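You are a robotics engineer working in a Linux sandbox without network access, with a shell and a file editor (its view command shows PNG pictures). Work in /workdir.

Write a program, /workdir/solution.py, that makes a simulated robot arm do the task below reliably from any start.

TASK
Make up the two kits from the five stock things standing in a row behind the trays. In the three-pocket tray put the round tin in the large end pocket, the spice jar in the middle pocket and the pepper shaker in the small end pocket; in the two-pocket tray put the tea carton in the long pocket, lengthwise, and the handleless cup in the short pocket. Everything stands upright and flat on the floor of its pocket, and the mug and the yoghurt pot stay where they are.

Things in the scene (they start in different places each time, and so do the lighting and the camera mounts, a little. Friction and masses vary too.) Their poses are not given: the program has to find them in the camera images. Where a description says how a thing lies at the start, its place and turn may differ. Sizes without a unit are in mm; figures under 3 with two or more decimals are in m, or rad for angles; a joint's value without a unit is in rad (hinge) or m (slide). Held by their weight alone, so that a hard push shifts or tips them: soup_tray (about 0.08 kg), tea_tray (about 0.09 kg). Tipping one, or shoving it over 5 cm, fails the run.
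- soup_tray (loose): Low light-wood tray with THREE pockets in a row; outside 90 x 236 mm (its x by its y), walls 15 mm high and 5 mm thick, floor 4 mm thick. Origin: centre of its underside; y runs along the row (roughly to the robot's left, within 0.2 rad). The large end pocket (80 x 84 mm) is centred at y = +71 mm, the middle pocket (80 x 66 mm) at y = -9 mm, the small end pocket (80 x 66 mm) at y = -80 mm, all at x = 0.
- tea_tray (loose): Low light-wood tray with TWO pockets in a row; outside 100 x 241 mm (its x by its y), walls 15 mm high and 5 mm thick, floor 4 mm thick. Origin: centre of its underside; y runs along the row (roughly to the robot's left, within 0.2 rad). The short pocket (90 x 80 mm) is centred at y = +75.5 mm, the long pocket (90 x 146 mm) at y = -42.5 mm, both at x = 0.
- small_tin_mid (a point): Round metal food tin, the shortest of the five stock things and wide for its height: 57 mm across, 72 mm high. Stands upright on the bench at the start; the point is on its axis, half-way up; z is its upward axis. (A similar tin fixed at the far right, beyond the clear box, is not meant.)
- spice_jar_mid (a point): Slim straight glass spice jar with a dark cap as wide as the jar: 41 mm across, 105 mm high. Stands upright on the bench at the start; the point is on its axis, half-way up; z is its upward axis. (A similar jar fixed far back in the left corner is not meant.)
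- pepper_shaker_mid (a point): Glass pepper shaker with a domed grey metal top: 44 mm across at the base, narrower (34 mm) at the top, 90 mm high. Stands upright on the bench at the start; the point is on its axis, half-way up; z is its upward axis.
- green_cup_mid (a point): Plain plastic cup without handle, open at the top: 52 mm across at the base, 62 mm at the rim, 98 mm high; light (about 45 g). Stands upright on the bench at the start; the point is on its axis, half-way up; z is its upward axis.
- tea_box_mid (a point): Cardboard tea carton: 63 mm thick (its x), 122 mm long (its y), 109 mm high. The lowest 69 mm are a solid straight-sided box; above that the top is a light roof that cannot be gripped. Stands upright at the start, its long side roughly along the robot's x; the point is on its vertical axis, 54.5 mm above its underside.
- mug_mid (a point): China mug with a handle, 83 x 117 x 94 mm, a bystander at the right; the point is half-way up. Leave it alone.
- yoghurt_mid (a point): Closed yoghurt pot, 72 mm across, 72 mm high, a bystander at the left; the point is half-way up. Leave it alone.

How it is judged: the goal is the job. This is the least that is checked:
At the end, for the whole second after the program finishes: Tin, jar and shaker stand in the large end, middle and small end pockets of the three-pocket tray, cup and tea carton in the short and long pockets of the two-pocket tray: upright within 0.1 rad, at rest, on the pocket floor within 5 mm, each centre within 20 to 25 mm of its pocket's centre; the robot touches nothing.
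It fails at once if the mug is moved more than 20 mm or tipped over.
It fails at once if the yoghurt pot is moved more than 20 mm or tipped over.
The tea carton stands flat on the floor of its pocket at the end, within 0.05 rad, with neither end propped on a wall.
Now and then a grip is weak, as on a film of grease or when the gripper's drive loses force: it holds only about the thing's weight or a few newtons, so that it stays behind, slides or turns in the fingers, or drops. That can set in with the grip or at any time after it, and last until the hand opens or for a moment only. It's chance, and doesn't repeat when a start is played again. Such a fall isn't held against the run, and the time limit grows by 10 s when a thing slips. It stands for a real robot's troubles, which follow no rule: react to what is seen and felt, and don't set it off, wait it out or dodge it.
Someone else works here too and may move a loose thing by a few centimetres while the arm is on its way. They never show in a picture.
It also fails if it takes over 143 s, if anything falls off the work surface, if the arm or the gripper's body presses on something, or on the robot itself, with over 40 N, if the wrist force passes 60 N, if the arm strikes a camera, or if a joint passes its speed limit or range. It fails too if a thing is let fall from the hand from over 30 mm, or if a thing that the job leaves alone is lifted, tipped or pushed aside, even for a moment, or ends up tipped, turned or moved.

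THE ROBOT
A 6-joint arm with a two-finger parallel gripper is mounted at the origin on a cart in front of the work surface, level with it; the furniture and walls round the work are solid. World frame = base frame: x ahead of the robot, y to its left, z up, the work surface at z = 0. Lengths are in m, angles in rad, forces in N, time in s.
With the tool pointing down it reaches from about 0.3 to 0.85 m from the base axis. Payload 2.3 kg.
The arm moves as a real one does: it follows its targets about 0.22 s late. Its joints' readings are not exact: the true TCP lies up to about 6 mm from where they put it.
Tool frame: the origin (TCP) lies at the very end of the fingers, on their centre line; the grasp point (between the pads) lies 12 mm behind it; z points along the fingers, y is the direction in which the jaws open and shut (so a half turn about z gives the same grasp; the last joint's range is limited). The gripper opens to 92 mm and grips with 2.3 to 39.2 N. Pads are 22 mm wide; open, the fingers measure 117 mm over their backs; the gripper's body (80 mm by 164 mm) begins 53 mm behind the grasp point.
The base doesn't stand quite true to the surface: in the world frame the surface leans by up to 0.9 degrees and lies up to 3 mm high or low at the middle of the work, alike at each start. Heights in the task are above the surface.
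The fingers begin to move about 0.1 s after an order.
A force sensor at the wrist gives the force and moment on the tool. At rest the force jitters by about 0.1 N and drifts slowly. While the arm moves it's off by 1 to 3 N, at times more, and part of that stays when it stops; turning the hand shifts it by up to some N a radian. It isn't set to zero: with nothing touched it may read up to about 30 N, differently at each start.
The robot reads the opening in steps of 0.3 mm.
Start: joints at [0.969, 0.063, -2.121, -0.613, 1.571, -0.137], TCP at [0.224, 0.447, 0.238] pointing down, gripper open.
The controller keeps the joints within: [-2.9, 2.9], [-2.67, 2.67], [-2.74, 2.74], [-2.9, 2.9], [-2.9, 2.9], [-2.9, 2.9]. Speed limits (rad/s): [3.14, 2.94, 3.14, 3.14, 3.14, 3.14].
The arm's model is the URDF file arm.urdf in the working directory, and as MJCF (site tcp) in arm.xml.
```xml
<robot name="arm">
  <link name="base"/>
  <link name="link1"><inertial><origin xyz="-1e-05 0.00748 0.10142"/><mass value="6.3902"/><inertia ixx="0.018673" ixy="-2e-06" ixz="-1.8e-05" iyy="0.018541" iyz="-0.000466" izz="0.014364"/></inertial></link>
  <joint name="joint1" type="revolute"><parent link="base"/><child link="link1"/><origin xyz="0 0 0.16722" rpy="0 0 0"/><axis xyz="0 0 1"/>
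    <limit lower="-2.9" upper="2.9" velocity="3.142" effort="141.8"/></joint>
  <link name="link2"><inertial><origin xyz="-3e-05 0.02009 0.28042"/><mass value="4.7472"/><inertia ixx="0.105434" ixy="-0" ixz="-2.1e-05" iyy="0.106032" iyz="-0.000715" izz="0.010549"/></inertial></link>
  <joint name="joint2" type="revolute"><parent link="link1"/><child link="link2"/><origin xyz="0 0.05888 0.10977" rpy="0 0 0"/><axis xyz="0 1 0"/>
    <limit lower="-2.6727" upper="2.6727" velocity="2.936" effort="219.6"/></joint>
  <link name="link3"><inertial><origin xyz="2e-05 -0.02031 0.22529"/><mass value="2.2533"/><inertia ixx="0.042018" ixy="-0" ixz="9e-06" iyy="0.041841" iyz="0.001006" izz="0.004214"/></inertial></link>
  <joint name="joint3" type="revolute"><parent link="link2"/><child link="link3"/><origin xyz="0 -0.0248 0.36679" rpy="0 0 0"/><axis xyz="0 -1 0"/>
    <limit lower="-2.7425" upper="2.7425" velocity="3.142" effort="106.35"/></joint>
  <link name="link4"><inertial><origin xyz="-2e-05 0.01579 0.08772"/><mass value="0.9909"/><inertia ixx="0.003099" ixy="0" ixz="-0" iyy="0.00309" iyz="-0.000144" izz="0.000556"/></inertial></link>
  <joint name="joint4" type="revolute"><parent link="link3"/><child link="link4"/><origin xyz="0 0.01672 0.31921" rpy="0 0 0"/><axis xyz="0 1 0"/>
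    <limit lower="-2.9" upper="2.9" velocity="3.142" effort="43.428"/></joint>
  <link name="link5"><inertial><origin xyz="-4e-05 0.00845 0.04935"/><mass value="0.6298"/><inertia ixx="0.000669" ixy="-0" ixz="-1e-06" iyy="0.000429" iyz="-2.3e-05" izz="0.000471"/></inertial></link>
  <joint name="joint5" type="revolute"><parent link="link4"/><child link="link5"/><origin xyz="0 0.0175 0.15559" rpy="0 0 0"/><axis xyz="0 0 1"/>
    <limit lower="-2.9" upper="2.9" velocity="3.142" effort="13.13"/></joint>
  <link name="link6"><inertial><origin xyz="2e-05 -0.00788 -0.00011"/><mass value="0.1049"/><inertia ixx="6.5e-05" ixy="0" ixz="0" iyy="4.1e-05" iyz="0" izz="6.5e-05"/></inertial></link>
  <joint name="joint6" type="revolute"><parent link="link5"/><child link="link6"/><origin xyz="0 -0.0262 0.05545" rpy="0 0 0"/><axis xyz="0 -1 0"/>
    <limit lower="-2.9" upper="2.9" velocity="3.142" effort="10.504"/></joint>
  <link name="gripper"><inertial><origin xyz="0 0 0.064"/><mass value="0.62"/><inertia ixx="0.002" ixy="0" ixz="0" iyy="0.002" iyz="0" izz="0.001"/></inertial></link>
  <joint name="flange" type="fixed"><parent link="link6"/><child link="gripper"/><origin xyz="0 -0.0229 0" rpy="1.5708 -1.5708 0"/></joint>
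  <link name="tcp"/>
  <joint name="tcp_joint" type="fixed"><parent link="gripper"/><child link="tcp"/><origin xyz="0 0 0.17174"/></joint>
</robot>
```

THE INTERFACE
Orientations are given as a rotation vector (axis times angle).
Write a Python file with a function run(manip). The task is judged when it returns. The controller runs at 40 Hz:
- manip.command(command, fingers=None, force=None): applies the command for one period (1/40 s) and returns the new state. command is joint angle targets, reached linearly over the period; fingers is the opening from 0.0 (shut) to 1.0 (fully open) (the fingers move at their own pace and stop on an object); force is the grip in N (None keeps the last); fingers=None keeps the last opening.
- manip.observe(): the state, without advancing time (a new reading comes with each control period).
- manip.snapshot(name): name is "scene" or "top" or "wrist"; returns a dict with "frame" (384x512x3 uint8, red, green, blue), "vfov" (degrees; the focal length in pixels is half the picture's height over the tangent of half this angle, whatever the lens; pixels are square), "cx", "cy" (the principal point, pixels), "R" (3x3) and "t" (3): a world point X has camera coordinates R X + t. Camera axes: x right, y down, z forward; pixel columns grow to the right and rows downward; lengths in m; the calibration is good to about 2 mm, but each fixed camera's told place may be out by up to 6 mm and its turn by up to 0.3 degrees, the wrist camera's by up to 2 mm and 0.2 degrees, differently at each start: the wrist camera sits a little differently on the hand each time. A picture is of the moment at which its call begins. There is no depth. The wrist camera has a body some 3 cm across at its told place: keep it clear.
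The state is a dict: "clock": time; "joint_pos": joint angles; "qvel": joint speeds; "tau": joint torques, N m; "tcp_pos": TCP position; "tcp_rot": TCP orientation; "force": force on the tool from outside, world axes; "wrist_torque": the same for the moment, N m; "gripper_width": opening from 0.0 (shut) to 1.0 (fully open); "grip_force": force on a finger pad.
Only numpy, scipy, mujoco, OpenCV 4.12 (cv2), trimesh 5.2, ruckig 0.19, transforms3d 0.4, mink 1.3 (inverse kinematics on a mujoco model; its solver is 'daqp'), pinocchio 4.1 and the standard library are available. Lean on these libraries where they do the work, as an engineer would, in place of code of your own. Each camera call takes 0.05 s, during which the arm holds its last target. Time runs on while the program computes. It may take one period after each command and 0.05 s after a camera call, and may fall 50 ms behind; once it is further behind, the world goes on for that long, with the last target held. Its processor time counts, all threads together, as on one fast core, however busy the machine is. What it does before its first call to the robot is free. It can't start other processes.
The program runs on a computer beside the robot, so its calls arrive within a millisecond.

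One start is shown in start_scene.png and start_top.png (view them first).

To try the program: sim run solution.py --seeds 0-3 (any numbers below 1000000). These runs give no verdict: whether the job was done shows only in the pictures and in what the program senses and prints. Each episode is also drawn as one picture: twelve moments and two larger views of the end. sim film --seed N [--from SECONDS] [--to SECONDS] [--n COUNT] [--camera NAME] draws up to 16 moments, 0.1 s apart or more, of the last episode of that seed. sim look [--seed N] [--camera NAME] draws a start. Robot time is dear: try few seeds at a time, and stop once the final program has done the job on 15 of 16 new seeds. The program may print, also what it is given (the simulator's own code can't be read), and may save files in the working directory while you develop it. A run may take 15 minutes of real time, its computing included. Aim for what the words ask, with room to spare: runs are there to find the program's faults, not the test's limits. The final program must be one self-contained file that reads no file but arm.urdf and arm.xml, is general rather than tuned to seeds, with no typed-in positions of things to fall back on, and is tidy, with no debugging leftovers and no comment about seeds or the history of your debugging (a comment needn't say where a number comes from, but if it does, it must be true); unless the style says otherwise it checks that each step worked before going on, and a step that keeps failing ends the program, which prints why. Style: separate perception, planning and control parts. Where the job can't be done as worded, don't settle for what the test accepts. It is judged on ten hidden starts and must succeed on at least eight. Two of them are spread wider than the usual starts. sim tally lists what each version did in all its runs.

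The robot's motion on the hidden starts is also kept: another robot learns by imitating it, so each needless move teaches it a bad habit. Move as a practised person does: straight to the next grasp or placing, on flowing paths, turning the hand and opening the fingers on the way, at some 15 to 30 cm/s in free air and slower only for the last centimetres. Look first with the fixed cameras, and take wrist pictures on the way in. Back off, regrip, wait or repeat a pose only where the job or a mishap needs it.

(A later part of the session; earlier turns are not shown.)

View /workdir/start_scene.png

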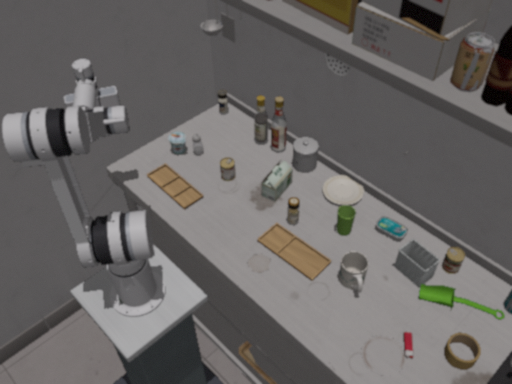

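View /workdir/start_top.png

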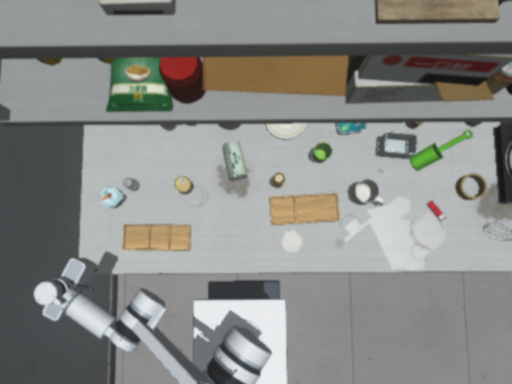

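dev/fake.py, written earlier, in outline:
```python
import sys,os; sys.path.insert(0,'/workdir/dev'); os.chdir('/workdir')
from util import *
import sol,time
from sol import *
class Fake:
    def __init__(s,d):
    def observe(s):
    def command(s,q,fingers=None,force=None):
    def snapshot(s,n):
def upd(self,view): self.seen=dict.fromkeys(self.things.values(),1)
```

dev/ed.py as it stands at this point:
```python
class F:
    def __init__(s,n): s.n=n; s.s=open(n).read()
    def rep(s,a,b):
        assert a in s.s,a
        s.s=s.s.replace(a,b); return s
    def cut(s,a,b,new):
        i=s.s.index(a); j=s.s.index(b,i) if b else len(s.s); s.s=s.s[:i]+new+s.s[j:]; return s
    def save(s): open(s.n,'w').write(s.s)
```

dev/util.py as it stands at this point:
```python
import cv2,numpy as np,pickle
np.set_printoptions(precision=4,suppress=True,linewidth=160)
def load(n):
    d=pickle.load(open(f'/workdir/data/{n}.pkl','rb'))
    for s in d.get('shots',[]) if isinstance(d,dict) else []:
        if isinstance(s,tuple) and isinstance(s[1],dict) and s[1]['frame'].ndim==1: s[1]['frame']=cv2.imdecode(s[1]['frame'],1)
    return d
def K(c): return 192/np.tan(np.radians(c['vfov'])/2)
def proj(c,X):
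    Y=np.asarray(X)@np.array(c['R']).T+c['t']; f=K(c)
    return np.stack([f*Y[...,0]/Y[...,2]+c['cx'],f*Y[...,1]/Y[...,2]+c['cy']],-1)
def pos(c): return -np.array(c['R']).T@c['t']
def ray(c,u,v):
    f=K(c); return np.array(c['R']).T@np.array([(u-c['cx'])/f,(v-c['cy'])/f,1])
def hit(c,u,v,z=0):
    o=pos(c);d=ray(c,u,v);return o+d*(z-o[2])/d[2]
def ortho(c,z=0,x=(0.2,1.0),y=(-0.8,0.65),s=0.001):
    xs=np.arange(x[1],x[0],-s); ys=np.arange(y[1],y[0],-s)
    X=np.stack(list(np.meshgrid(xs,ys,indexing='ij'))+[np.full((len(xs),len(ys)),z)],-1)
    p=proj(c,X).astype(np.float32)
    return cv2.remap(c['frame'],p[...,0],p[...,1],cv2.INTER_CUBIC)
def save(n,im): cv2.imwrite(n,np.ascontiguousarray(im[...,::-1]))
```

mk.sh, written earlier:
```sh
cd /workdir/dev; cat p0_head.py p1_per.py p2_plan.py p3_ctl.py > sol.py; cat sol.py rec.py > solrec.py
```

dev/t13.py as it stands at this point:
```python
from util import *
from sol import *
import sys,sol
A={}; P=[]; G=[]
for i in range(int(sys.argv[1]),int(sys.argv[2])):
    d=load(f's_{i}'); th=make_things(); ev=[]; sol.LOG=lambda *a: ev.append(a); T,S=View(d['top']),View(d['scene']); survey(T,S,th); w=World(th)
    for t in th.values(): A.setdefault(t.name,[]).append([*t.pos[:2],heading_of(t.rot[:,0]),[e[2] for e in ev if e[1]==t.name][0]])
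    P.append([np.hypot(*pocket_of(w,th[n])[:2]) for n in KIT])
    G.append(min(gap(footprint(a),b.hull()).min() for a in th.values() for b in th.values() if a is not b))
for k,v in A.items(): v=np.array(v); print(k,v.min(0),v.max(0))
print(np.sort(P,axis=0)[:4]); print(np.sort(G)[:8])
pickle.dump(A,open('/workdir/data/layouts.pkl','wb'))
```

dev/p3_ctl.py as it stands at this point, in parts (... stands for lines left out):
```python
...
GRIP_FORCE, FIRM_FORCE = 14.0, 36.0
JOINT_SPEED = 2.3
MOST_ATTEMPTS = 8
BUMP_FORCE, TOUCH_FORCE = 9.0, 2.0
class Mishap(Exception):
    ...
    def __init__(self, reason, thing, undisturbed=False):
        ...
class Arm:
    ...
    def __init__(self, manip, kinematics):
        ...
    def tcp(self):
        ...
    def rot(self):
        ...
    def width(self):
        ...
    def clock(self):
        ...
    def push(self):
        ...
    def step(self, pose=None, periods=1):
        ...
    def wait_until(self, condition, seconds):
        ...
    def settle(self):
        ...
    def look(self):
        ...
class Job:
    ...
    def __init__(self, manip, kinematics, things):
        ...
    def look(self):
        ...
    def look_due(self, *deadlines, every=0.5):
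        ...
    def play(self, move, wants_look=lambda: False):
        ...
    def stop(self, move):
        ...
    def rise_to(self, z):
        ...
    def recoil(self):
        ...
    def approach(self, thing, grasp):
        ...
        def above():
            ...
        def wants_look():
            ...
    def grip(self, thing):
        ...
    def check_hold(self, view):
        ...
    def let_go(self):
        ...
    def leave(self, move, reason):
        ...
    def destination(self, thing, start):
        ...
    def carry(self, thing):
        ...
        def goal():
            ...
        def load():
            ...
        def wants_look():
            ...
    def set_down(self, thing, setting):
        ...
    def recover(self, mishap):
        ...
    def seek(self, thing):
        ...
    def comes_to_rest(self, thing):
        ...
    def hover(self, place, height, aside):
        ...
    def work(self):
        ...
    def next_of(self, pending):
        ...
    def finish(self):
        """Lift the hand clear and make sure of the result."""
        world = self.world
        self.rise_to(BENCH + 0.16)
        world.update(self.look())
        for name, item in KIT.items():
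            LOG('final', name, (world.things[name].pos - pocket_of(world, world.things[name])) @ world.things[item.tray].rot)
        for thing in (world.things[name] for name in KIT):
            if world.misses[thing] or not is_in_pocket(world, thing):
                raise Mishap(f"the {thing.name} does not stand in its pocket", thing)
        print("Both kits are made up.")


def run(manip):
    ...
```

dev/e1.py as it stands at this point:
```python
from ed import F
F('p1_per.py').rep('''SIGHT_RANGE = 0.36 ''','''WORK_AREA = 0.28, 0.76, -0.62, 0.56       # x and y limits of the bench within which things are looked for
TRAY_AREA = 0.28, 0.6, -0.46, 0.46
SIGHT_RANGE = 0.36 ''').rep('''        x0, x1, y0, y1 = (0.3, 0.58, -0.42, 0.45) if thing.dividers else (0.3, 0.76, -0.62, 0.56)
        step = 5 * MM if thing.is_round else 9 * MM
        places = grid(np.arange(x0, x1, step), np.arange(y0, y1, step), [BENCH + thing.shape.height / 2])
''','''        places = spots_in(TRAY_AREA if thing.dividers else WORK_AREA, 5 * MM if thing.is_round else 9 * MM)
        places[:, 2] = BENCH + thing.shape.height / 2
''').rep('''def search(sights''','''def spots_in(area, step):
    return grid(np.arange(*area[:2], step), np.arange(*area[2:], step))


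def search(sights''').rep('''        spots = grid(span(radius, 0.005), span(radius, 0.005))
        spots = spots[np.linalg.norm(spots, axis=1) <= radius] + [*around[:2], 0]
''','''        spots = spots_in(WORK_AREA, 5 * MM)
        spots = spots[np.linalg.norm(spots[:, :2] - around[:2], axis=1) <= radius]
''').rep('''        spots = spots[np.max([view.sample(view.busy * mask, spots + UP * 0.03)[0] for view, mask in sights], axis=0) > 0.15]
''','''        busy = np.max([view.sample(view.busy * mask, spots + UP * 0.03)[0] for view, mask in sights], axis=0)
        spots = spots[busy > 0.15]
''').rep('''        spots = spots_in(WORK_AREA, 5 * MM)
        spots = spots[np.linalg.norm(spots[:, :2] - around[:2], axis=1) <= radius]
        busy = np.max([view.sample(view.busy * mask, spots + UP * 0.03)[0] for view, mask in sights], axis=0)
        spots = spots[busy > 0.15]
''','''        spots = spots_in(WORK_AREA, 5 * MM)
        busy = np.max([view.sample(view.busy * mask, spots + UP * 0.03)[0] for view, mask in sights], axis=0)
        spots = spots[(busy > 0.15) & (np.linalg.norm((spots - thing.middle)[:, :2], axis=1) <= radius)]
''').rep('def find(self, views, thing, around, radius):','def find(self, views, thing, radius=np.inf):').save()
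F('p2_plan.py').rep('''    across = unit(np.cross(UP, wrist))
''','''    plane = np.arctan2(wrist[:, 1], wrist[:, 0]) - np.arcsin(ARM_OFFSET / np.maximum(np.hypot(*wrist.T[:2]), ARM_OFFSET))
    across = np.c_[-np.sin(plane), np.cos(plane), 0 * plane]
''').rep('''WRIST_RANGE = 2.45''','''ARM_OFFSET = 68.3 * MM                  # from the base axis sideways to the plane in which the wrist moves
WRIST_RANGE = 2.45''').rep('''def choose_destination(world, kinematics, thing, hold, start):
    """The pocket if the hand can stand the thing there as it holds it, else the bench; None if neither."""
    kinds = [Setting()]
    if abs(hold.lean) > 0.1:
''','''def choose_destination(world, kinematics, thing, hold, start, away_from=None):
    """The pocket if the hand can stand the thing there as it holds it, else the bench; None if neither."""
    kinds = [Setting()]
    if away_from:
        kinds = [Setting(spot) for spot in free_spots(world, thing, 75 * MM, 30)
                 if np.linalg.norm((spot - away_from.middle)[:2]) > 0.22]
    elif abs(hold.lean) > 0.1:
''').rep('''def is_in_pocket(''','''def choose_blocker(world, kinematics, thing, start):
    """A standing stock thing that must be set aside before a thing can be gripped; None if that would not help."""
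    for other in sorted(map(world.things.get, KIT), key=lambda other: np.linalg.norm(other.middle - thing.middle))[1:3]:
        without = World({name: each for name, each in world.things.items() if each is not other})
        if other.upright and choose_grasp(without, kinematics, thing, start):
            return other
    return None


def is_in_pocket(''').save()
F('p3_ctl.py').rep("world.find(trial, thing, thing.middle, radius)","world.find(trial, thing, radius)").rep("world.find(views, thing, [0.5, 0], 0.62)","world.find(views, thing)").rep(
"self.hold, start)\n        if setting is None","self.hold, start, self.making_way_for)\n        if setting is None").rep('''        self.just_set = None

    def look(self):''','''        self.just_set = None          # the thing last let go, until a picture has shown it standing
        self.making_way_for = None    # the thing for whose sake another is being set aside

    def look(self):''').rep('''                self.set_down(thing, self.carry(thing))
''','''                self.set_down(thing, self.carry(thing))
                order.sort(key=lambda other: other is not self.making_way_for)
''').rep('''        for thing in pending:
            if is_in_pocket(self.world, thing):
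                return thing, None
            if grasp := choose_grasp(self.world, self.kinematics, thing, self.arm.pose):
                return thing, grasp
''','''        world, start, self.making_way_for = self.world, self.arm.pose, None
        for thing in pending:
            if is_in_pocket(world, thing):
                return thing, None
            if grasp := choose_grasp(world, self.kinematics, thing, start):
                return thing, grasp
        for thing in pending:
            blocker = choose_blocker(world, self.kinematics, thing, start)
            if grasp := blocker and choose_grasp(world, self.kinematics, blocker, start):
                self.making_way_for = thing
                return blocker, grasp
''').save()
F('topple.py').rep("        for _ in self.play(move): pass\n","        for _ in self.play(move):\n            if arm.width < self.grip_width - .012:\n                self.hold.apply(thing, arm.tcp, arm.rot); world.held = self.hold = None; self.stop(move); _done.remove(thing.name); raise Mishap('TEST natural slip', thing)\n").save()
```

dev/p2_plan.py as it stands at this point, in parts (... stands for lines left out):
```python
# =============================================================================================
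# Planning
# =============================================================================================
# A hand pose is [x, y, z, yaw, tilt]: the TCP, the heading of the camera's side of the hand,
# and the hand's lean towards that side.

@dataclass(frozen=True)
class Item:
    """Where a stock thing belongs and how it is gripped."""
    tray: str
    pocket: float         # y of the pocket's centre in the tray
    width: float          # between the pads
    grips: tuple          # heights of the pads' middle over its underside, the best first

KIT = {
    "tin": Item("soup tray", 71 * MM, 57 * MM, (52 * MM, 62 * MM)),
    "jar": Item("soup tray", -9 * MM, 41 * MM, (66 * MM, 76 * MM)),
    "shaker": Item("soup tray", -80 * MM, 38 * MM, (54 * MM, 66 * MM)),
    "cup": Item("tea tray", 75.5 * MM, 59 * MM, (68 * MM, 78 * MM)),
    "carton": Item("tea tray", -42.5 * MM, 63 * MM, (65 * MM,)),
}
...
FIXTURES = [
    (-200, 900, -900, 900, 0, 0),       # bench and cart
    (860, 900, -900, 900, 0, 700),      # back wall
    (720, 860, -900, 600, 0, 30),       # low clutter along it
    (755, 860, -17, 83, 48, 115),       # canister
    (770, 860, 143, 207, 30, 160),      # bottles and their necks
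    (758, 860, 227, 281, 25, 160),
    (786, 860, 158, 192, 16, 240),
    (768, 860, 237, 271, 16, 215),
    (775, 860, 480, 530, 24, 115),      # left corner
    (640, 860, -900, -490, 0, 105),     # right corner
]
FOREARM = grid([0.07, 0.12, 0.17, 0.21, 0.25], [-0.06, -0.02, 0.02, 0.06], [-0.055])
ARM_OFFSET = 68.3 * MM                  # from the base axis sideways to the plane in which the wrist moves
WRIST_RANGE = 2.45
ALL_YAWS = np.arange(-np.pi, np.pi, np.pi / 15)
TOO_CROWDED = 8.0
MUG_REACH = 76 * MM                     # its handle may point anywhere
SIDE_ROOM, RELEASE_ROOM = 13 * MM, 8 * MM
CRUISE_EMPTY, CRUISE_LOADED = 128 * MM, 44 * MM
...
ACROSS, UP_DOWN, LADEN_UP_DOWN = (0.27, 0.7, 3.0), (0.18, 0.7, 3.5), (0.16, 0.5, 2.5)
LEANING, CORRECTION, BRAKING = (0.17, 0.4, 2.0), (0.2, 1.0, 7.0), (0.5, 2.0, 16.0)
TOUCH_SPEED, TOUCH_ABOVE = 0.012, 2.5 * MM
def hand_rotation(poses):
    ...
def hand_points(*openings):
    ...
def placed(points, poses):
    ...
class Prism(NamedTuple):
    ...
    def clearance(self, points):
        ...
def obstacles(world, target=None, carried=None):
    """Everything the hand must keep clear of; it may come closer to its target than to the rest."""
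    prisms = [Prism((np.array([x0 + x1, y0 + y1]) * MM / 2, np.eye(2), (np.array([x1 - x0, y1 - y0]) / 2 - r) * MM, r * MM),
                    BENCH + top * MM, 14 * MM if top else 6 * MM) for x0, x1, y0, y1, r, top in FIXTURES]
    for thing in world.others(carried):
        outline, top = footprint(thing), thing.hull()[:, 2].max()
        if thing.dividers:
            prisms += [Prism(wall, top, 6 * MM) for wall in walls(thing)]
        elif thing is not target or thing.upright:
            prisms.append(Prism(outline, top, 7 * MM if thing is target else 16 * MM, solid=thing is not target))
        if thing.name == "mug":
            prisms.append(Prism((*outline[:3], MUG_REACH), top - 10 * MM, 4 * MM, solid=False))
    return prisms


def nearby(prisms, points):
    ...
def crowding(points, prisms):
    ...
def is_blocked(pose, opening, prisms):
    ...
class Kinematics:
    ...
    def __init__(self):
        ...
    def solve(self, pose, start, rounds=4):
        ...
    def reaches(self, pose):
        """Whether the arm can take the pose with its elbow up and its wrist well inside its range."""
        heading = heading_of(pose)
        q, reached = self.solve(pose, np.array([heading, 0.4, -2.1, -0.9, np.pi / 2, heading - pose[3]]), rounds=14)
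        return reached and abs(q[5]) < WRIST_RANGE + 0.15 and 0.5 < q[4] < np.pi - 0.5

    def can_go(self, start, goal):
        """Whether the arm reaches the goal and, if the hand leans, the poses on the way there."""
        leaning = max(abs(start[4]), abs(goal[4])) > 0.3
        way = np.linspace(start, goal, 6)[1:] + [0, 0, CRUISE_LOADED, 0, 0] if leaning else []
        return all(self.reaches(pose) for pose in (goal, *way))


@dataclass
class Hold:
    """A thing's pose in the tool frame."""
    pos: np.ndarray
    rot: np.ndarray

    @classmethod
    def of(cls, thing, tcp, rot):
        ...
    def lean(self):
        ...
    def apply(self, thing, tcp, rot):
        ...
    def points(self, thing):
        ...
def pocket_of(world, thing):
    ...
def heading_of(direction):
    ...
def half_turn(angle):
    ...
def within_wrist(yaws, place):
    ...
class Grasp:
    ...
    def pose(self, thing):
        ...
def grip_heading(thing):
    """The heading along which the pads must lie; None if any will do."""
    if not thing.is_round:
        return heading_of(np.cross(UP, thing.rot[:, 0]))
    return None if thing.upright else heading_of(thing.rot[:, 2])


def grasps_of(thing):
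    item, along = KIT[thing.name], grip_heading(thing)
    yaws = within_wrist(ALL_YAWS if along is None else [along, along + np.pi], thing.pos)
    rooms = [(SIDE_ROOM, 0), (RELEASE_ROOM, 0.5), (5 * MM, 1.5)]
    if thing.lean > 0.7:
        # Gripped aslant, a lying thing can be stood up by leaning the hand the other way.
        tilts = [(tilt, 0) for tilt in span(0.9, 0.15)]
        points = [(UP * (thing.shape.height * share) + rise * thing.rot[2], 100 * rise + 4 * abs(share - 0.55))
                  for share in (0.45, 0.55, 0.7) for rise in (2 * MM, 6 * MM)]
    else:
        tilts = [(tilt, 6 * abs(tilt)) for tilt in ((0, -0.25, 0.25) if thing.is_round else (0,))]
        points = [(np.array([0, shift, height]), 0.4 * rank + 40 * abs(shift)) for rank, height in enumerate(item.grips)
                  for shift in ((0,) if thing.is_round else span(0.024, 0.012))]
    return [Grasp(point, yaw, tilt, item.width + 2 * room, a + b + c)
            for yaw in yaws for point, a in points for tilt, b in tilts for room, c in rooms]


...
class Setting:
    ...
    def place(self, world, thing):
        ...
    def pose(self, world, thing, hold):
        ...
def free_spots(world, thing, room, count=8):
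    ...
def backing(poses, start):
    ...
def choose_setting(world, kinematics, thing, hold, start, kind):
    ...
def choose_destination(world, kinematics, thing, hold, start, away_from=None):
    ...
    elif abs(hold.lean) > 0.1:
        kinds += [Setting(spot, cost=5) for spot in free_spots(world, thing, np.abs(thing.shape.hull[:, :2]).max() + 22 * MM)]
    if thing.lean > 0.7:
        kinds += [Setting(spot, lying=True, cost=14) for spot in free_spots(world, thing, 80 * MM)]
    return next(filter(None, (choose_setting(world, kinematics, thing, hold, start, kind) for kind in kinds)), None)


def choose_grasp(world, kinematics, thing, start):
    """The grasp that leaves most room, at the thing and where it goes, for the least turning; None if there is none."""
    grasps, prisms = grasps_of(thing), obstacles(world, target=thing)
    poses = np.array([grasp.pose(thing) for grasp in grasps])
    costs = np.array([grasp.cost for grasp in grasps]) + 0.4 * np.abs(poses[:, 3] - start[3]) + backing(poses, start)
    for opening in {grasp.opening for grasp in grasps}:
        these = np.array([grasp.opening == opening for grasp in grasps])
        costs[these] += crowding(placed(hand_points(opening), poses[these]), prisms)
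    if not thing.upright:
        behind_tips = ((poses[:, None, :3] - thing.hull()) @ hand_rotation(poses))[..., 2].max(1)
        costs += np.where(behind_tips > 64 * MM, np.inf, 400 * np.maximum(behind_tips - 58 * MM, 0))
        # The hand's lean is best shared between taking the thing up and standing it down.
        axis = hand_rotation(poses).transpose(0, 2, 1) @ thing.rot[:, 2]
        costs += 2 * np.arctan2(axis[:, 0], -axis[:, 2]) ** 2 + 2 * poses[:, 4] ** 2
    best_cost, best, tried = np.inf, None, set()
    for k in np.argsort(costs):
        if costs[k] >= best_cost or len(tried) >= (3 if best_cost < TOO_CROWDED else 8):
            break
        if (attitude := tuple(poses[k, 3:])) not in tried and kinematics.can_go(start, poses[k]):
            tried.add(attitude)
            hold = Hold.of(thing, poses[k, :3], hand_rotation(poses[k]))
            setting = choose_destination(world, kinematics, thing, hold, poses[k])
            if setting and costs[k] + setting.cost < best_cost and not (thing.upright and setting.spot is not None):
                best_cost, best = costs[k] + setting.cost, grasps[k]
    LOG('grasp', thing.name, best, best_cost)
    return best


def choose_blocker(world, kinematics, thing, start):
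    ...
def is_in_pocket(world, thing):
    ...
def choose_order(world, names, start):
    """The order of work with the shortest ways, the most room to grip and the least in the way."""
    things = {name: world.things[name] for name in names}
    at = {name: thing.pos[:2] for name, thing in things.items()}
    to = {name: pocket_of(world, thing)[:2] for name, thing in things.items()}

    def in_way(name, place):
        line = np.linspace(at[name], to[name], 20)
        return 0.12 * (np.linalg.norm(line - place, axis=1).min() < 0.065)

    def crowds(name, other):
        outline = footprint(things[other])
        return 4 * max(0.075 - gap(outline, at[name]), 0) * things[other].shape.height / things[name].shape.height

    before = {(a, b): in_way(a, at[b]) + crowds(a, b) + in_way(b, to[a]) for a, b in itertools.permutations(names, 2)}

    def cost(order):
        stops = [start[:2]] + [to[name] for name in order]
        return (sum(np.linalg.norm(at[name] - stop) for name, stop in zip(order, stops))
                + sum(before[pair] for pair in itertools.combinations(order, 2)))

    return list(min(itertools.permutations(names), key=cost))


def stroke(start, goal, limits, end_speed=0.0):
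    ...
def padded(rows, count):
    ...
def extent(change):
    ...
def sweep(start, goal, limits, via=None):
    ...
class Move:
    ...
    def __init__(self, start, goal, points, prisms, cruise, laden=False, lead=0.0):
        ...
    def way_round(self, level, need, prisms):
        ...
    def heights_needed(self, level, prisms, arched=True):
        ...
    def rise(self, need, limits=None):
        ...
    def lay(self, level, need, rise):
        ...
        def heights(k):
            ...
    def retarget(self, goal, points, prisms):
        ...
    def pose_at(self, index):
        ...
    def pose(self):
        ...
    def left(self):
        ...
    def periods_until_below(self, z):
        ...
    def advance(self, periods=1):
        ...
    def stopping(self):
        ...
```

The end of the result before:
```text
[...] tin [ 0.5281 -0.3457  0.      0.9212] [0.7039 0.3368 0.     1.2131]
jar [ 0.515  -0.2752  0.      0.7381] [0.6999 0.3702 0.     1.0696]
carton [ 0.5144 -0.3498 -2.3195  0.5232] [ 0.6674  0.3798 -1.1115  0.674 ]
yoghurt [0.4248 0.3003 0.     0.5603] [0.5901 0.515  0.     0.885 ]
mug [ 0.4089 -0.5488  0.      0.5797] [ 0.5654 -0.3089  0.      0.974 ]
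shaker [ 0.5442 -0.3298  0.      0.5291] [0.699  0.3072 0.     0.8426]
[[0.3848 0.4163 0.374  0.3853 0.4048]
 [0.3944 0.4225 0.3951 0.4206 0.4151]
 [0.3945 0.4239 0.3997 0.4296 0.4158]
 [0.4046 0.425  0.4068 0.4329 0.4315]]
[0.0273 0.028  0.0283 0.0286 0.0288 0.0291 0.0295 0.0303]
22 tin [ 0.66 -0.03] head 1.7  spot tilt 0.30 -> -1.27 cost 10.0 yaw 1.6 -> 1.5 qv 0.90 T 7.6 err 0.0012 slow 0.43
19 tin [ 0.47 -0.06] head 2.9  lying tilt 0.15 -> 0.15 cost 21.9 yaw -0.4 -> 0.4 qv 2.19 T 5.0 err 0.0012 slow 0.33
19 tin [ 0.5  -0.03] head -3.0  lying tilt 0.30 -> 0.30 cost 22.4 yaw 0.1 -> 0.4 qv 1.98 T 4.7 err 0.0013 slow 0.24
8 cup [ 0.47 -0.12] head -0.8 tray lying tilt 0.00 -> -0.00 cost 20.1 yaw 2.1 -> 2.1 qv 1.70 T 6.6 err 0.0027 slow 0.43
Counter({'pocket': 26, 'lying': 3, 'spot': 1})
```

```bash
cd /workdir && export OPENBLAS_NUM_THREADS=1; cat > dev/wide.py <<'E'
# planning dry run on synthetic layouts spread wider than the stored starts
from fake import *
A={k:np.array(v) for k,v in pickle.load(open('/workdir/data/layouts.pkl','rb')).items()}
def layout(seed,th,k):
    rng=np.random.default_rng(seed)
    fix=[p for p in obstacles(World({})) if p.top>0]
    while True:
        i=rng.integers(len(A['tin'])); sh=rng.uniform(-1,1,2)*[.035,.04]*k
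        for n,t in th.items():
            x,y,a,_=A[n][i]; a=a*(1+.3*k) if t.dividers else a+rng.uniform(-.3,.3)*k*(n=='carton')
            t.pos=np.array([*(np.array([x,y])+sh+rng.uniform(-1,1,2)*.025*k),BENCH]); t.rot=about_z(a)
        ok=min(gap(footprint(a),b.to_world(b.shape.edge_at)).min() for a in th.values() for b in th.values() if a is not b)>.02
        ok&=all(gap(p.outline,t.hull()).min()>.015 for p in fix for t in th.values()) and min(t.hull()[:,0].min() for t in th.values())>.25
        if ok: return
osolve=Kinematics.solve; ERR=[]
def solve(self,pose,start,rounds=4):
    q,ok=osolve(self,pose,start,rounds)
    if rounds==4: ERR.append(np.abs(self.task.compute_error(self.arm)).max())
    return q,ok
Kinematics.solve=solve
if __name__=='__main__':
  import io,contextlib
  for i in range(int(sys.argv[1]),int(sys.argv[2])):
    W=[]
    def sv(a,b,th): layout(i,th,float(sys.argv[3])); W.append(min(np.hypot(*pocket_of(World(th),th[n])[:2]) for n in KIT))
    sol.survey=sv; ERR.clear()
    f=Fake(load('s_0')); ev=[]; sol.LOG=lambda *a: ev.append((f.t,)+a); o=io.StringIO()
    with contextlib.redirect_stdout(o): run(f)
    Q=cv2.blur(np.array(f.q),(1,5))
    print(i,'r %.3f'%W[0],'T %.1f'%f.t,'qv %.2f'%(np.abs(np.diff(Q,axis=0)).max()*40),'err %.4f'%max(ERR,default=0),'slow %.2f'%max([x[1] for x in f.slow[1:]]+[0]),*['%s(t%.2f o%.0f c%.1f)'%(e[2],e[3].tilt,e[3].opening*1e3,e[4]) if e[3] else e[2]+'-None' for e in ev if e[1]=='grasp' and (e[4]>2.5 or e[3].tilt)],o.getvalue().replace('Both kits are made up.','').strip())
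    pickle.dump(dict(log=f.log,ev=[],shots=[('top',f.d['top'],None)]),open(f'/workdir/data/w_{i%10}.pkl','wb'))
E
nproc; cd dev; for a in 0 15 30 45; do python wide.py $a $((a+15)) 1.0 > /tmp/w$a.txt 2>&1 & done; wait; cat /tmp/w0.txt /tmp/w15.txt /tmp/w30.txt /tmp/w45.txt
```

```text
4
0 r 0.359 T 24.5 qv 1.60 err 0.0000 slow 0.07 shaker-None shaker-None shaker-None Stopped: there is no safe way to take the shaker to its pocket.
1 r 0.340 T 26.5 qv 1.63 err 0.0000 slow 0.21 tin-None tin-None tin-None tin-None tin-None tin-None Stopped: there is no safe way to take the tin to its pocket.
2 r 0.415 T 31.2 qv 1.57 err 0.0000 slow 0.08 
3 r 0.426 T 32.0 qv 1.27 err 0.0000 slow 0.23 
4 r 0.412 T 30.9 qv 1.15 err 0.0000 slow 0.14 
5 r 0.350 T 24.0 qv 1.59 err 0.0000 slow 0.24 tin-None tin-None tin-None tin-None tin-None Stopped: there is no safe way to take the tin to its pocket.
6 r 0.402 T 32.0 qv 1.92 err 0.0000 slow 0.21 
7 r 0.356 T 26.1 qv 1.18 err 0.0000 slow 0.20 tin-None tin-None tin-None Stopped: there is no safe way to take the tin to its pocket.
8 r 0.427 T 31.5 qv 1.09 err 0.0000 slow 0.08 
9 r 0.414 T 28.7 qv 1.05 err 0.0000 slow 0.14 
10 r 0.430 T 32.0 qv 1.12 err 0.0000 slow 0.15 carton(t0.00 o79 c3.0) 
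11 r 0.346 T 24.7 qv 1.50 err 0.0000 slow 0.18 tin-None tin-None tin-None tin-None tin-None tin-None Stopped: there is no safe way to take the tin to its pocket.
12 r 0.357 T 25.0 qv 1.50 err 0.0000 slow 0.20 tin-None tin-None tin-None tin-None tin-None tin-None Stopped: there is no safe way to take the tin to its pocket.
13 r 0.481 T 32.2 qv 1.79 err 0.0000 slow 0.20 
14 r 0.374 T 33.8 qv 1.23 err 0.0000 slow 0.21 
15 r 0.417 T 31.3 qv 1.93 err 0.0000 slow 0.17 
16 r 0.409 T 32.4 qv 1.28 err 0.0000 slow 0.21 
17 r 0.379 T 31.3 qv 1.33 err 0.0000 slow 0.12 
18 r 0.441 T 30.1 qv 1.38 err 0.0000 slow 0.15 
19 r 0.407 T 31.0 qv 1.40 err 0.0000 slow 0.07 
20 r 0.368 T 31.3 qv 1.77 err 0.0000 slow 0.23 
21 r 0.335 T 20.0 qv 1.72 err 0.0000 slow 0.19 tin-None tin-None tin-None carton-None tin-None tin-None carton-None carton-None Stopped: there is no safe way to take the tin to its pocket.
22 r 0.380 T 31.7 qv 1.86 err 0.0000 slow 0.17 
23 r 0.382 T 30.5 qv 1.17 err 0.0000 slow 0.05 
24 r 0.362 T 25.0 qv 1.39 err 0.0000 slow 0.20 tin-None tin-None tin-None tin-None tin-None tin-None Stopped: there is no safe way to take the tin to its pocket.
25 r 0.378 T 34.6 qv 1.19 err 0.0000 slow 0.21 
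26 r 0.438 T 32.9 qv 1.66 err 0.0000 slow 0.19 
27 r 0.366 T 23.0 qv 1.58 err 0.0000 slow 0.26 cup-None cup-None cup-None cup-None cup-None cup-None Stopped: there is no safe way to take the cup to its pocket.
28 r 0.414 T 30.8 qv 1.66 err 0.0000 slow 0.12 
29 r 0.387 T 31.4 qv 1.45 err 0.0000 slow 0.16 
30 r 0.391 T 31.8 qv 1.18 err 0.0000 slow 0.07 
31 r 0.462 T 29.0 qv 1.73 err 0.0000 slow 0.16 
32 r 0.397 T 30.4 qv 1.22 err 0.0000 slow 0.11 
33 r 0.418 T 31.7 qv 1.03 err 0.0000 slow 0.06 
34 r 0.421 T 31.2 qv 1.53 err 0.0000 slow 0.18 
35 r 0.378 T 32.4 qv 1.20 err 0.0000 slow 0.15 
36 r 0.328 T 24.0 qv 1.67 err 0.0000 slow 0.08 carton(t0.00 o89 c2.5) shaker-None shaker-None shaker-None Stopped: there is no safe way to take the shaker to its pocket.
37 r 0.396 T 30.6 qv 1.22 err 0.0000 slow 0.13 
38 r 0.438 T 28.6 qv 1.88 err 0.0000 slow 0.08 
39 r 0.421 T 31.5 qv 1.69 err 0.0000 slow 0.21 
40 r 0.404 T 31.1 qv 1.49 err 0.0000 slow 0.13 
41 r 0.428 T 30.7 qv 1.46 err 0.0000 slow 0.12 
42 r 0.434 T 32.2 qv 1.23 err 0.0000 slow 0.06 
43 r 0.382 T 35.1 qv 1.72 err 0.0000 slow 0.23 
44 r 0.448 T 31.2 qv 1.98 err 0.0000 slow 0.17 
45 r 0.497 T 28.6 qv 1.94 err 0.0000 slow 0.15 
46 r 0.361 T 25.2 qv 1.67 err 0.0000 slow 0.25 tin-None tin-None tin-None tin-None tin-None tin-None Stopped: there is no safe way to take the tin to its pocket.
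47 r 0.373 T 35.1 qv 1.16 err 0.0000 slow 0.21 
48 r 0.425 T 30.6 qv 1.37 err 0.0000 slow 0.12 
49 r 0.363 T 25.5 qv 1.69 err 0.0000 slow 0.21 tin-None tin-None tin-None tin-None tin-None tin-None Stopped: there is no safe way to take the tin to its pocket.
50 r 0.405 T 30.6 qv 1.36 err 0.0000 slow 0.18 
51 r 0.414 T 30.4 qv 1.27 err 0.0000 slow 0.14 
52 r 0.399 T 27.3 qv 1.90 err 0.0000 slow 0.07 
53 r 0.395 T 30.7 qv 1.09 err 0.0000 slow 0.12 
54 r 0.382 T 30.0 qv 1.49 err 0.0000 slow 0.14 
55 r 0.423 T 31.8 qv 1.22 err 0.0000 slow 0.11 
56 r 0.441 T 30.9 qv 1.33 err 0.0000 slow 0.13 
57 r 0.356 T 25.1 qv 1.57 err 0.0000 slow 0.20 tin-None tin-None tin-None tin-None tin-None tin-None Stopped: there is no safe way to take the tin to its pocket.
58 r 0.362 T 23.6 qv 1.65 err 0.0000 slow 0.25 tin-None tin-None tin-None tin-None Stopped: there is no safe way to take the tin to its pocket.
59 r 0.477 T 31.6 qv 1.42 err 0.0000 slow 0.16 carton(t0.00 o79 c5.3)
```

```bash
cd /workdir/dev && export OPENBLAS_NUM_THREADS=1; cat > e1.py <<'E'
from ed import F
F('p2_plan.py').cut('def grasps_of(thing):','@dataclass\nclass Setting','''def grasps_of(thing, tilts):
    item, along = KIT[thing.name], grip_heading(thing)
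    yaws = within_wrist(ALL_YAWS if along is None else [along, along + np.pi], thing.pos)
    rooms = [(SIDE_ROOM, 0), (RELEASE_ROOM, 0.5), (5 * MM, 1.5)]
    if thing.lean > 0.7:
        points = [(UP * (thing.shape.height * share) + rise * thing.rot[2], 100 * rise + 4 * abs(share - 0.55))
                  for share in (0.45, 0.55, 0.7) for rise in (2 * MM, 6 * MM)]
    else:
        points = [(np.array([0, shift, height]), 0.4 * rank + 40 * abs(shift)) for rank, height in enumerate(item.grips)
                  for shift in ((0,) if thing.is_round else span(0.036, 0.012))]
    return [Grasp(point, yaw, tilt, item.width + 2 * room, a + b)
            for yaw in yaws for point, a in points for tilt in tilts for room, b in rooms]


''').cut('def choose_grasp(','def choose_blocker','''def rate_grasps(world, thing, grasps, start):
    """The hand pose of each grasp, and a cost for lack of room there and for turning."""
    poses, prisms = np.array([grasp.pose(thing) for grasp in grasps]), obstacles(world, target=thing)
    costs = np.array([grasp.cost for grasp in grasps]) + 0.4 * np.abs(poses[:, 3] - start[3]) + backing(poses, start)
    for opening in {grasp.opening for grasp in grasps}:
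        these = np.array([grasp.opening == opening for grasp in grasps])
        costs[these] += crowding(placed(hand_points(opening), poses[these]), prisms)
    if not thing.upright:
        behind_tips = ((poses[:, None, :3] - thing.hull()) @ hand_rotation(poses))[..., 2].max(1)
        costs += np.where(behind_tips > 64 * MM, np.inf, 400 * np.maximum(behind_tips - 58 * MM, 0))
        # The hand's lean is best shared between taking the thing up and standing it down.
        axis = hand_rotation(poses).transpose(0, 2, 1) @ thing.rot[:, 2]
        costs += 2 * np.arctan2(axis[:, 0], -axis[:, 2]) ** 2 + 2 * poses[:, 4] ** 2
    return poses, costs


def choose_grasp(world, kinematics, thing, start):
    """The grasp that leaves most room, at the thing and where it goes, for the least turning; None if there is none.

    A standing thing is gripped aslant only for want of room or of reach. A lying one is, so that
    it can be stood up by leaning the hand the other way.
    """
    rounds = [(span(0.9, 0.15), 0)] if thing.lean > 0.7 else [((0,), 0), ((-0.2, 0.2), 1.5), ((-0.4, 0.4), 3)]
    best_cost, best = np.inf, None
    for tilts, surcharge in rounds:
        if best_cost < surcharge + 1:
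            break
        grasps = grasps_of(thing, tilts)
        poses, costs = rate_grasps(world, thing, grasps, start)
        good, bad = set(), set()
        for k in np.argsort(costs):
            grasp, cost = grasps[k], costs[k] + surcharge
            if cost >= best_cost or len(good) >= (3 if best_cost < TOO_CROWDED else 8) or len(bad) >= 16:
                break
            attitude = grasp.yaw, grasp.tilt
            # Where a thing can be put down depends only on how it sits in the hand.
            seat = (grasp.yaw if grip_heading(thing) is not None else 0, grasp.tilt, *grasp.point * thing.upright)
            if attitude in good or seat in bad or not kinematics.can_go(start, poses[k]):
                continue
            setting = choose_destination(world, kinematics, thing, Hold.of(thing, poses[k, :3], hand_rotation(poses[k])), poses[k])
            if setting is None:
                bad.add(seat)
                continue
            good.add(attitude)
            if cost + setting.cost < best_cost:
                best_cost, best = cost + setting.cost, grasp
    LOG('grasp', thing.name, best, best_cost)
    return best


''').rep('''    elif abs(hold.lean) > 0.1:
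        kinds += [Setting(spot, cost=5) for spot in free_spots(world, thing, np.abs(thing.shape.hull[:, :2]).max() + 22 * MM)]
''','''    elif world.held is thing or not thing.upright:
        kinds += [Setting(spot, cost=5) for spot in free_spots(world, thing, np.abs(thing.shape.hull[:, :2]).max() + 22 * MM)]
''').rep("7 * MM if thing is target else 16 * MM, solid=thing is not target))","7 * MM if thing is target else 16 * MM))").rep(
"return reached and abs(q[5])","return reached and abs(q[2]) < ELBOW_RANGE and abs(q[5])").rep("WRIST_RANGE = 2.45","ELBOW_RANGE, WRIST_RANGE = 2.71, 2.45").rep('''    before = {(a, b): in_way(a, at[b]) + crowds(a, b) + in_way(b, to[a]) for a, b in itertools.permutations(names, 2)}
''','''    def hems_in(name, other):
        """Close to the base the hand has few ways to stand, so it had better find the tray still empty."""
        return 0.4 * (KIT[name].tray == KIT[other].tray and np.hypot(*to[other]) < min(np.hypot(*to[name]), 0.38))

    before = {(a, b): in_way(a, at[b]) + crowds(a, b) + in_way(b, to[a]) + hems_in(a, b)
              for a, b in itertools.permutations(names, 2)}
''').save()
E
python e1.py; sh mk.sh; for a in 0 15 30 45; do python wide.py $a $((a+15)) 1.0 > /tmp/w$a.txt 2>&1 & done; wait; cat /tmp/w0.txt /tmp/w15.txt /tmp/w30.txt /tmp/w45.txt | sort -k3 -n | awk 'NF>11'; python - <<'E'
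from util import *
for i in range(4,18): d=load(f'r_{i}'); print(i,round(min(l[3]['joint_pos'][2] for l in d['log']),2),end='; ')
E
```

```text
36 r 0.328 T 32.6 qv 1.76 err 0.0000 slow 0.13 shaker(t0.20 o64 c1.9) 
21 r 0.335 T 32.4 qv 1.45 err 0.0000 slow 0.12 carton(t0.20 o89 c2.5) tin(t0.20 o83 c2.7) 
1 r 0.340 T 33.0 qv 1.47 err 0.0000 slow 0.14 tin(t0.20 o83 c2.7) 
11 r 0.346 T 32.4 qv 1.50 err 0.0000 slow 0.10 tin(t0.20 o83 c2.7) 
5 r 0.350 T 31.7 qv 1.94 err 0.0000 slow 0.20 tin(t-0.20 o83 c2.5) 
57 r 0.356 T 33.4 qv 1.57 err 0.0000 slow 0.14 tin(t0.20 o83 c2.7) 
7 r 0.356 T 33.9 qv 1.22 err 0.0000 slow 0.22 tin(t0.20 o83 c2.2) 
12 r 0.357 T 31.8 qv 1.55 err 0.0000 slow 0.13 tin(t0.20 o83 c2.6) 
0 r 0.359 T 32.0 qv 1.60 err 0.0000 slow 0.10 shaker(t0.20 o64 c1.7) 
46 r 0.361 T 32.4 qv 2.17 err 0.0000 slow 0.17 tin(t0.20 o83 c2.4) 
24 r 0.362 T 32.7 qv 2.15 err 0.0000 slow 0.18 tin(t-0.20 o83 c3.2) 
58 r 0.362 T 30.2 qv 1.65 err 0.0000 slow 0.10 tin(t0.20 o83 c2.0) 
49 r 0.363 T 32.7 qv 1.69 err 0.0000 slow 0.15 tin(t0.20 o83 c2.5) 
27 r 0.366 T 29.2 qv 1.58 err 0.0000 slow 0.09 cup(t0.20 o85 c1.6) 
20 r 0.368 T 31.8 qv 1.83 err 0.0000 slow 0.09 tin(t-0.20 o83 c2.6) 
10 r 0.430 T 32.1 qv 1.12 err 0.0000 slow 0.15 carton(t0.00 o89 c3.0) 
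59 r 0.477 T 31.6 qv 1.42 err 0.0000 slow 0.16 carton(t0.00 o79 c5.3) 
4 -2.7; 5 -2.51; 6 -2.47; 7 -2.65; 8 -2.64; 9 -2.51; 10 -2.62; 11 -2.62; 12 -2.59; 13 -2.29; 14 -2.63; 15 -2.52; 16 -2.5; 17 -2.65;
```

```bash
cd /workdir/dev && export OPENBLAS_NUM_THREADS=1; cat > e1.py <<'E'
from ed import F
F('wide.py').rep("if __name__=='__main__':","""CL=[]; JOB=[]; oi=Job.__init__
def init(self,*a): oi(self,*a); JOB[:]=[self]
Job.__init__=init; ostep=Arm.step
def step(self,*a,**k):
    ostep(self,*a,**k); j=JOB[0]; w=j.world; t0=time.process_time()
    if len(self.manip.q)%3: return
    pts=hand_points(self.width)@self.rot.T+self.tcp; near=min(w.others(*w.trays),key=lambda t:np.linalg.norm((t.middle-self.tcp)[:2]))
    if w.held: pts=np.vstack([pts,j.hold.points(w.held)@self.rot.T+self.tcp])
    for t in w.others(w.held,*w.trays):
        if t is near and not w.held and np.linalg.norm((t.middle-self.tcp)[:2])<.045 and self.tcp[2]<t.hull()[:,2].max()-.02: continue
        CL.append((Prism(footprint(t),t.hull()[:,2].max(),0).clearance(pts),t.name,round(self.clock,1)))
    for p in obstacles(World({}))[1:]: CL.append((p.clearance(pts),'fix',round(self.clock,1)))
    self.manip.last+=time.process_time()-t0
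Arm.step=step
if __name__=='__main__':""").rep("ERR.clear()","ERR.clear(); CL.clear()").rep("'slow %.2f'","'cl %.0f %s %s'%(min(CL)[0]*1e3,*min(CL)[1:]),'slow %.2f'").save()
E
python e1.py; for a in 100 125 150 175; do python wide.py $a $((a+25)) 1.6 > /tmp/w$a.txt 2>&1 & done; wait; cat /tmp/w100.txt /tmp/w125.txt /tmp/w150.txt /tmp/w175.txt | sort -k3 -n | awk 'NF>15 || $11<8 || $9>0 || $7>2'
```

```text
126 r 0.321 T 35.0 qv 1.55 err 0.0000 cl 5 shaker 15.5 slow 0.20 shaker(t0.40 o64 c3.1) jar(t0.20 o67 c1.5) 
133 r 0.325 T 33.5 qv 1.35 err 0.0000 cl 5 shaker 7.0 slow 0.17 shaker(t0.20 o64 c2.7) jar(t0.20 o67 c1.8) 
121 r 0.332 T 31.1 qv 1.20 err 0.0000 cl 5 shaker 19.6 slow 0.13 shaker(t0.20 o64 c2.3) 
122 r 0.334 T 31.9 qv 1.34 err 0.0000 cl 5 shaker 7.4 slow 0.14 shaker(t0.20 o54 c4.2) jar(t-0.20 o67 c2.0) 
138 r 0.337 T 32.5 qv 1.62 err 0.0000 cl 5 shaker 14.2 slow 0.12 cup(t0.20 o85 c2.4) shaker(t0.20 o64 c1.5) 
137 r 0.339 T 33.8 qv 1.23 err 0.0000 cl 5 shaker 14.2 slow 0.13 carton(t0.20 o89 c4.3) shaker(t0.20 o64 c2.6) cup(t-0.20 o85 c2.3) 
136 r 0.342 T 33.3 qv 2.17 err 0.0000 cl 5 shaker 32.8 slow 0.17 tin(t-0.40 o83 c4.2) 
144 r 0.345 T 32.3 qv 1.56 err 0.0000 cl 5 shaker 14.0 slow 0.15 shaker(t0.20 o64 c1.8) 
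197 r 0.347 T 31.8 qv 2.19 err 0.0000 cl 5 shaker 19.7 slow 0.16 cup(t0.20 o85 c2.3) shaker(t0.20 o64 c1.5) 
163 r 0.349 T 30.4 qv 1.92 err 0.0000 cl 5 shaker 13.1 slow 0.13 shaker(t0.20 o64 c2.4) 
135 r 0.350 T 30.7 qv 1.67 err 0.0000 cl 5 shaker 30.1 slow 0.12 cup(t-0.20 o85 c3.5) 
117 r 0.351 T 30.5 qv 1.18 err 0.0000 cl 5 shaker 24.2 slow 0.09 cup(t0.20 o85 c1.7) 
124 r 0.353 T 31.7 qv 1.19 err 0.0000 cl 5 shaker 12.5 slow 0.11 shaker(t0.20 o64 c1.9) jar(t-0.20 o67 c2.0) 
176 r 0.354 T 29.3 qv 1.28 err 0.0000 cl 5 shaker 23.5 slow 0.09 cup(t0.20 o85 c1.6) 
118 r 0.355 T 31.7 qv 1.33 err 0.0000 cl 5 shaker 25.9 slow 0.18 tin(t0.20 o83 c2.4) 
169 r 0.355 T 33.6 qv 1.65 err 0.0000 cl 5 shaker 9.0 slow 0.11 shaker(t0.20 o64 c1.6) 
184 r 0.356 T 30.6 qv 1.19 err 0.0000 cl 5 shaker 19.5 slow 0.13 cup(t0.20 o85 c2.2) shaker(t0.20 o64 c2.3) 
156 r 0.357 T 32.8 qv 1.49 err 0.0000 cl 5 shaker 19.0 slow 0.11 carton(t0.20 o89 c2.5) tin(t0.20 o83 c2.6) 
178 r 0.357 T 32.1 qv 1.32 err 0.0000 cl 5 shaker 25.1 slow 0.14 carton(t0.20 o89 c2.9) 
183 r 0.358 T 31.9 qv 2.01 err 0.0000 cl 5 shaker 7.4 slow 0.10 tin(t0.20 o83 c2.1) 
188 r 0.360 T 31.1 qv 1.22 err 0.0000 cl 5 shaker 18.5 slow 0.09 shaker(t0.20 o64 c2.2) 
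198 r 0.360 T 28.7 qv 1.97 err 0.0000 cl 5 shaker 17.2 slow 0.09 shaker(t0.20 o64 c1.5) 
157 r 0.361 T 30.3 qv 1.99 err 0.0000 cl 5 shaker 22.8 slow 0.14 tin(t0.20 o83 c2.1) 
190 r 0.361 T 30.7 qv 1.92 err 0.0000 cl 5 shaker 30.2 slow 0.18 tin(t-0.20 o83 c2.8) 
173 r 0.362 T 31.9 qv 1.45 err 0.0000 cl 5 shaker 13.2 slow 0.12 
129 r 0.363 T 30.7 qv 1.15 err 0.0000 cl 5 shaker 19.3 slow 0.11 shaker(t0.20 o64 c2.3) 
164 r 0.363 T 31.6 qv 2.13 err 0.0000 cl 5 shaker 24.8 slow 0.14 
103 r 0.365 T 30.1 qv 1.86 err 0.0000 cl 5 shaker 13.6 slow 0.12 cup(t0.20 o85 c2.5) 
107 r 0.366 T 33.8 qv 1.08 err 0.0000 cl 5 shaker 7.4 slow 0.15 shaker(t0.20 o64 c1.5) 
149 r 0.368 T 31.6 qv 1.44 err 0.0000 cl 5 shaker 18.2 slow 0.15 tin(t0.20 o83 c2.3) 
120 r 0.370 T 31.3 qv 1.89 err 0.0000 cl 5 shaker 25.4 slow 0.08 tin(t-0.20 o83 c3.0) 
108 r 0.373 T 31.5 qv 1.87 err 0.0000 cl 5 shaker 19.3 slow 0.11 
171 r 0.373 T 31.3 qv 1.26 err 0.0000 cl 5 shaker 25.6 slow 0.10 
195 r 0.373 T 34.8 qv 1.96 err 0.0000 cl 5 shaker 27.1 slow 0.22 
130 r 0.374 T 32.2 qv 1.59 err 0.0000 cl 5 shaker 18.8 slow 0.15 
168 r 0.375 T 31.2 qv 1.93 err 0.0000 cl 5 shaker 25.0 slow 0.11 
114 r 0.376 T 33.1 qv 1.49 err 0.0000 cl 5 shaker 20.6 slow 0.12 
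131 r 0.376 T 32.5 qv 1.36 err 0.0000 cl 5 shaker 13.5 slow 0.13 
109 r 0.378 T 33.2 qv 1.74 err 0.0000 cl 5 shaker 32.7 slow 0.10 
140 r 0.378 T 33.4 qv 1.44 err 0.0000 cl 5 shaker 6.9 slow 0.13 
150 r 0.378 T 32.2 qv 1.20 err 0.0000 cl 5 shaker 25.9 slow 0.07 
127 r 0.379 T 32.0 qv 1.47 err 0.0000 cl 5 shaker 18.8 slow 0.14 
148 r 0.379 T 32.4 qv 1.31 err 0.0000 cl 5 shaker 7.0 slow 0.14 
110 r 0.380 T 29.9 qv 1.68 err 0.0000 cl 5 shaker 24.2 slow 0.21 
146 r 0.381 T 32.5 qv 1.18 err 0.0000 cl 5 shaker 31.9 slow 0.15 
159 r 0.381 T 31.3 qv 1.28 err 0.0000 cl 5 shaker 7.8 slow 0.25 
116 r 0.382 T 31.0 qv 1.63 err 0.0000 cl 5 shaker 30.4 slow 0.17 
104 r 0.383 T 31.8 qv 1.26 err 0.0000 cl 5 shaker 31.3 slow 0.17 
125 r 0.383 T 30.0 qv 1.70 err 0.0000 cl 5 shaker 19.0 slow 0.22 
115 r 0.386 T 31.6 qv 1.22 err 0.0000 cl 5 shaker 31.0 slow 0.12 
139 r 0.386 T 31.7 qv 1.74 err 0.0000 cl 5 shaker 31.2 slow 0.17 
161 r 0.386 T 30.8 qv 1.77 err 0.0000 cl 5 shaker 6.1 slow 0.12 
166 r 0.386 T 30.7 qv 1.28 err 0.0000 cl 5 shaker 24.3 slow 0.12 
170 r 0.386 T 30.6 qv 1.51 err 0.0000 cl 5 shaker 18.8 slow 0.09 
113 r 0.388 T 30.8 qv 1.76 err 0.0000 cl 5 shaker 30.3 slow 0.18 
123 r 0.388 T 31.3 qv 1.12 err 0.0000 cl 5 shaker 7.8 slow 0.10 
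154 r 0.389 T 31.5 qv 1.12 err 0.0000 cl 5 shaker 31.0 slow 0.07 
111 r 0.390 T 34.6 qv 1.08 err 0.0000 cl 5 shaker 8.0 slow 0.20 carton(t0.00 o79 c3.2) 
132 r 0.391 T 35.0 qv 1.11 err 0.0000 cl 5 shaker 8.1 slow 0.21 
105 r 0.392 T 29.7 qv 1.90 err 0.0000 cl 5 shaker 23.6 slow 0.07 
189 r 0.392 T 31.4 qv 1.33 err 0.0000 cl 5 shaker 30.9 slow 0.05 
143 r 0.393 T 32.0 qv 1.31 err 0.0000 cl 5 shaker 31.6 slow 0.09 
186 r 0.393 T 32.3 qv 1.71 err 0.0000 cl 5 shaker 7.7 slow 0.08 
172 r 0.394 T 30.0 qv 1.36 err 0.0000 cl 5 shaker 12.3 slow 0.06 
175 r 0.394 T 33.5 qv 1.46 err 0.0000 cl 5 shaker 8.5 slow 0.27 
101 r 0.396 T 29.2 qv 1.35 err 0.0000 cl 5 shaker 12.8 slow 0.22 
191 r 0.397 T 32.1 qv 1.36 err 0.0000 cl 5 shaker 5.9 slow 0.12 
196 r 0.397 T 32.5 qv 1.31 err 0.0000 cl 5 shaker 7.9 slow 0.20 
180 r 0.398 T 30.4 qv 1.34 err 0.0000 cl 5 shaker 12.0 slow 0.15 
142 r 0.401 T 33.8 qv 1.32 err 0.0000 cl 5 shaker 8.3 slow 0.26 
185 r 0.407 T 31.6 qv 2.00 err 0.0000 cl 5 shaker 7.7 slow 0.08 
106 r 0.409 T 30.9 qv 1.14 err 0.0000 cl 5 shaker 7.4 slow 0.13 
153 r 0.409 T 31.6 qv 1.20 err 0.0000 cl 5 shaker 25.1 slow 0.07 
179 r 0.409 T 31.2 qv 1.07 err 0.0000 cl 5 shaker 25.2 slow 0.07 
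194 r 0.409 T 30.3 qv 1.42 err 0.0000 cl 5 shaker 24.1 slow 0.05 
102 r 0.411 T 31.9 qv 1.10 err 0.0000 cl 5 shaker 31.3 slow 0.05 
181 r 0.412 T 30.0 qv 1.68 err 0.0000 cl 5 shaker 18.9 slow 0.00 
193 r 0.412 T 28.6 qv 1.75 err 0.0000 cl 5 shaker 22.5 slow 0.07 
155 r 0.413 T 30.6 qv 1.34 err 0.0000 cl 5 shaker 12.6 slow 0.11 
128 r 0.414 T 31.5 qv 1.39 err 0.0000 cl 5 shaker 7.2 slow 0.12 
192 r 0.415 T 32.5 qv 1.40 err 0.0000 cl 5 shaker 8.0 slow 0.24 
199 r 0.415 T 30.1 qv 1.24 err 0.0000 cl 5 shaker 24.0 slow 0.13 
152 r 0.417 T 30.8 qv 1.69 err 0.0000 cl 5 shaker 24.6 slow 0.17 
162 r 0.417 T 31.1 qv 1.70 err 0.0000 cl 5 shaker 18.8 slow 0.16 
100 r 0.421 T 30.7 qv 1.44 err 0.0000 cl 5 shaker 18.3 slow 0.00 
119 r 0.425 T 31.0 qv 1.49 err 0.0000 cl 5 shaker 12.6 slow 0.12 
160 r 0.425 T 29.9 qv 1.67 err 0.0000 cl 5 shaker 12.2 slow 0.20 
145 r 0.426 T 31.8 qv 1.14 err 0.0000 cl 5 shaker 13.1 slow 0.13 carton(t0.00 o89 c4.4) 
147 r 0.431 T 30.8 qv 1.37 err 0.0000 cl 5 shaker 7.6 slow 0.10 
182 r 0.435 T 30.4 qv 1.20 err 0.0000 cl 5 shaker 7.7 slow 0.09 
141 r 0.437 T 29.4 qv 1.90 err 0.0000 cl 5 shaker 22.4 slow 0.17 
165 r 0.437 T 29.2 qv 1.72 err 0.0000 cl 5 shaker 28.6 slow 0.14 
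112 r 0.438 T 29.5 qv 1.09 err 0.0000 cl 5 shaker 23.8 slow 0.05 
158 r 0.443 T 32.7 qv 1.22 err 0.0000 cl 5 shaker 13.0 slow 0.14 
177 r 0.448 T 29.6 qv 1.57 err 0.0000 cl 5 shaker 12.5 slow 0.22 
151 r 0.456 T 30.6 qv 1.70 err 0.0000 cl 5 shaker 30.1 slow 0.10 
187 r 0.469 T 31.7 qv 1.92 err 0.0000 cl 5 shaker 7.8 slow 0.09 
134 r 0.478 T 29.6 qv 1.41 err 0.0000 cl 5 shaker 11.9 slow 0.15 
174 r 0.481 T 31.9 qv 1.89 err 0.0000 cl 5 shaker 25.8 slow 0.21 
167 r 0.485 T 33.4 qv 1.18 err 0.0000 cl 5 shaker 7.6 slow 0.16 carton(t0.00 o79 c5.2)
```

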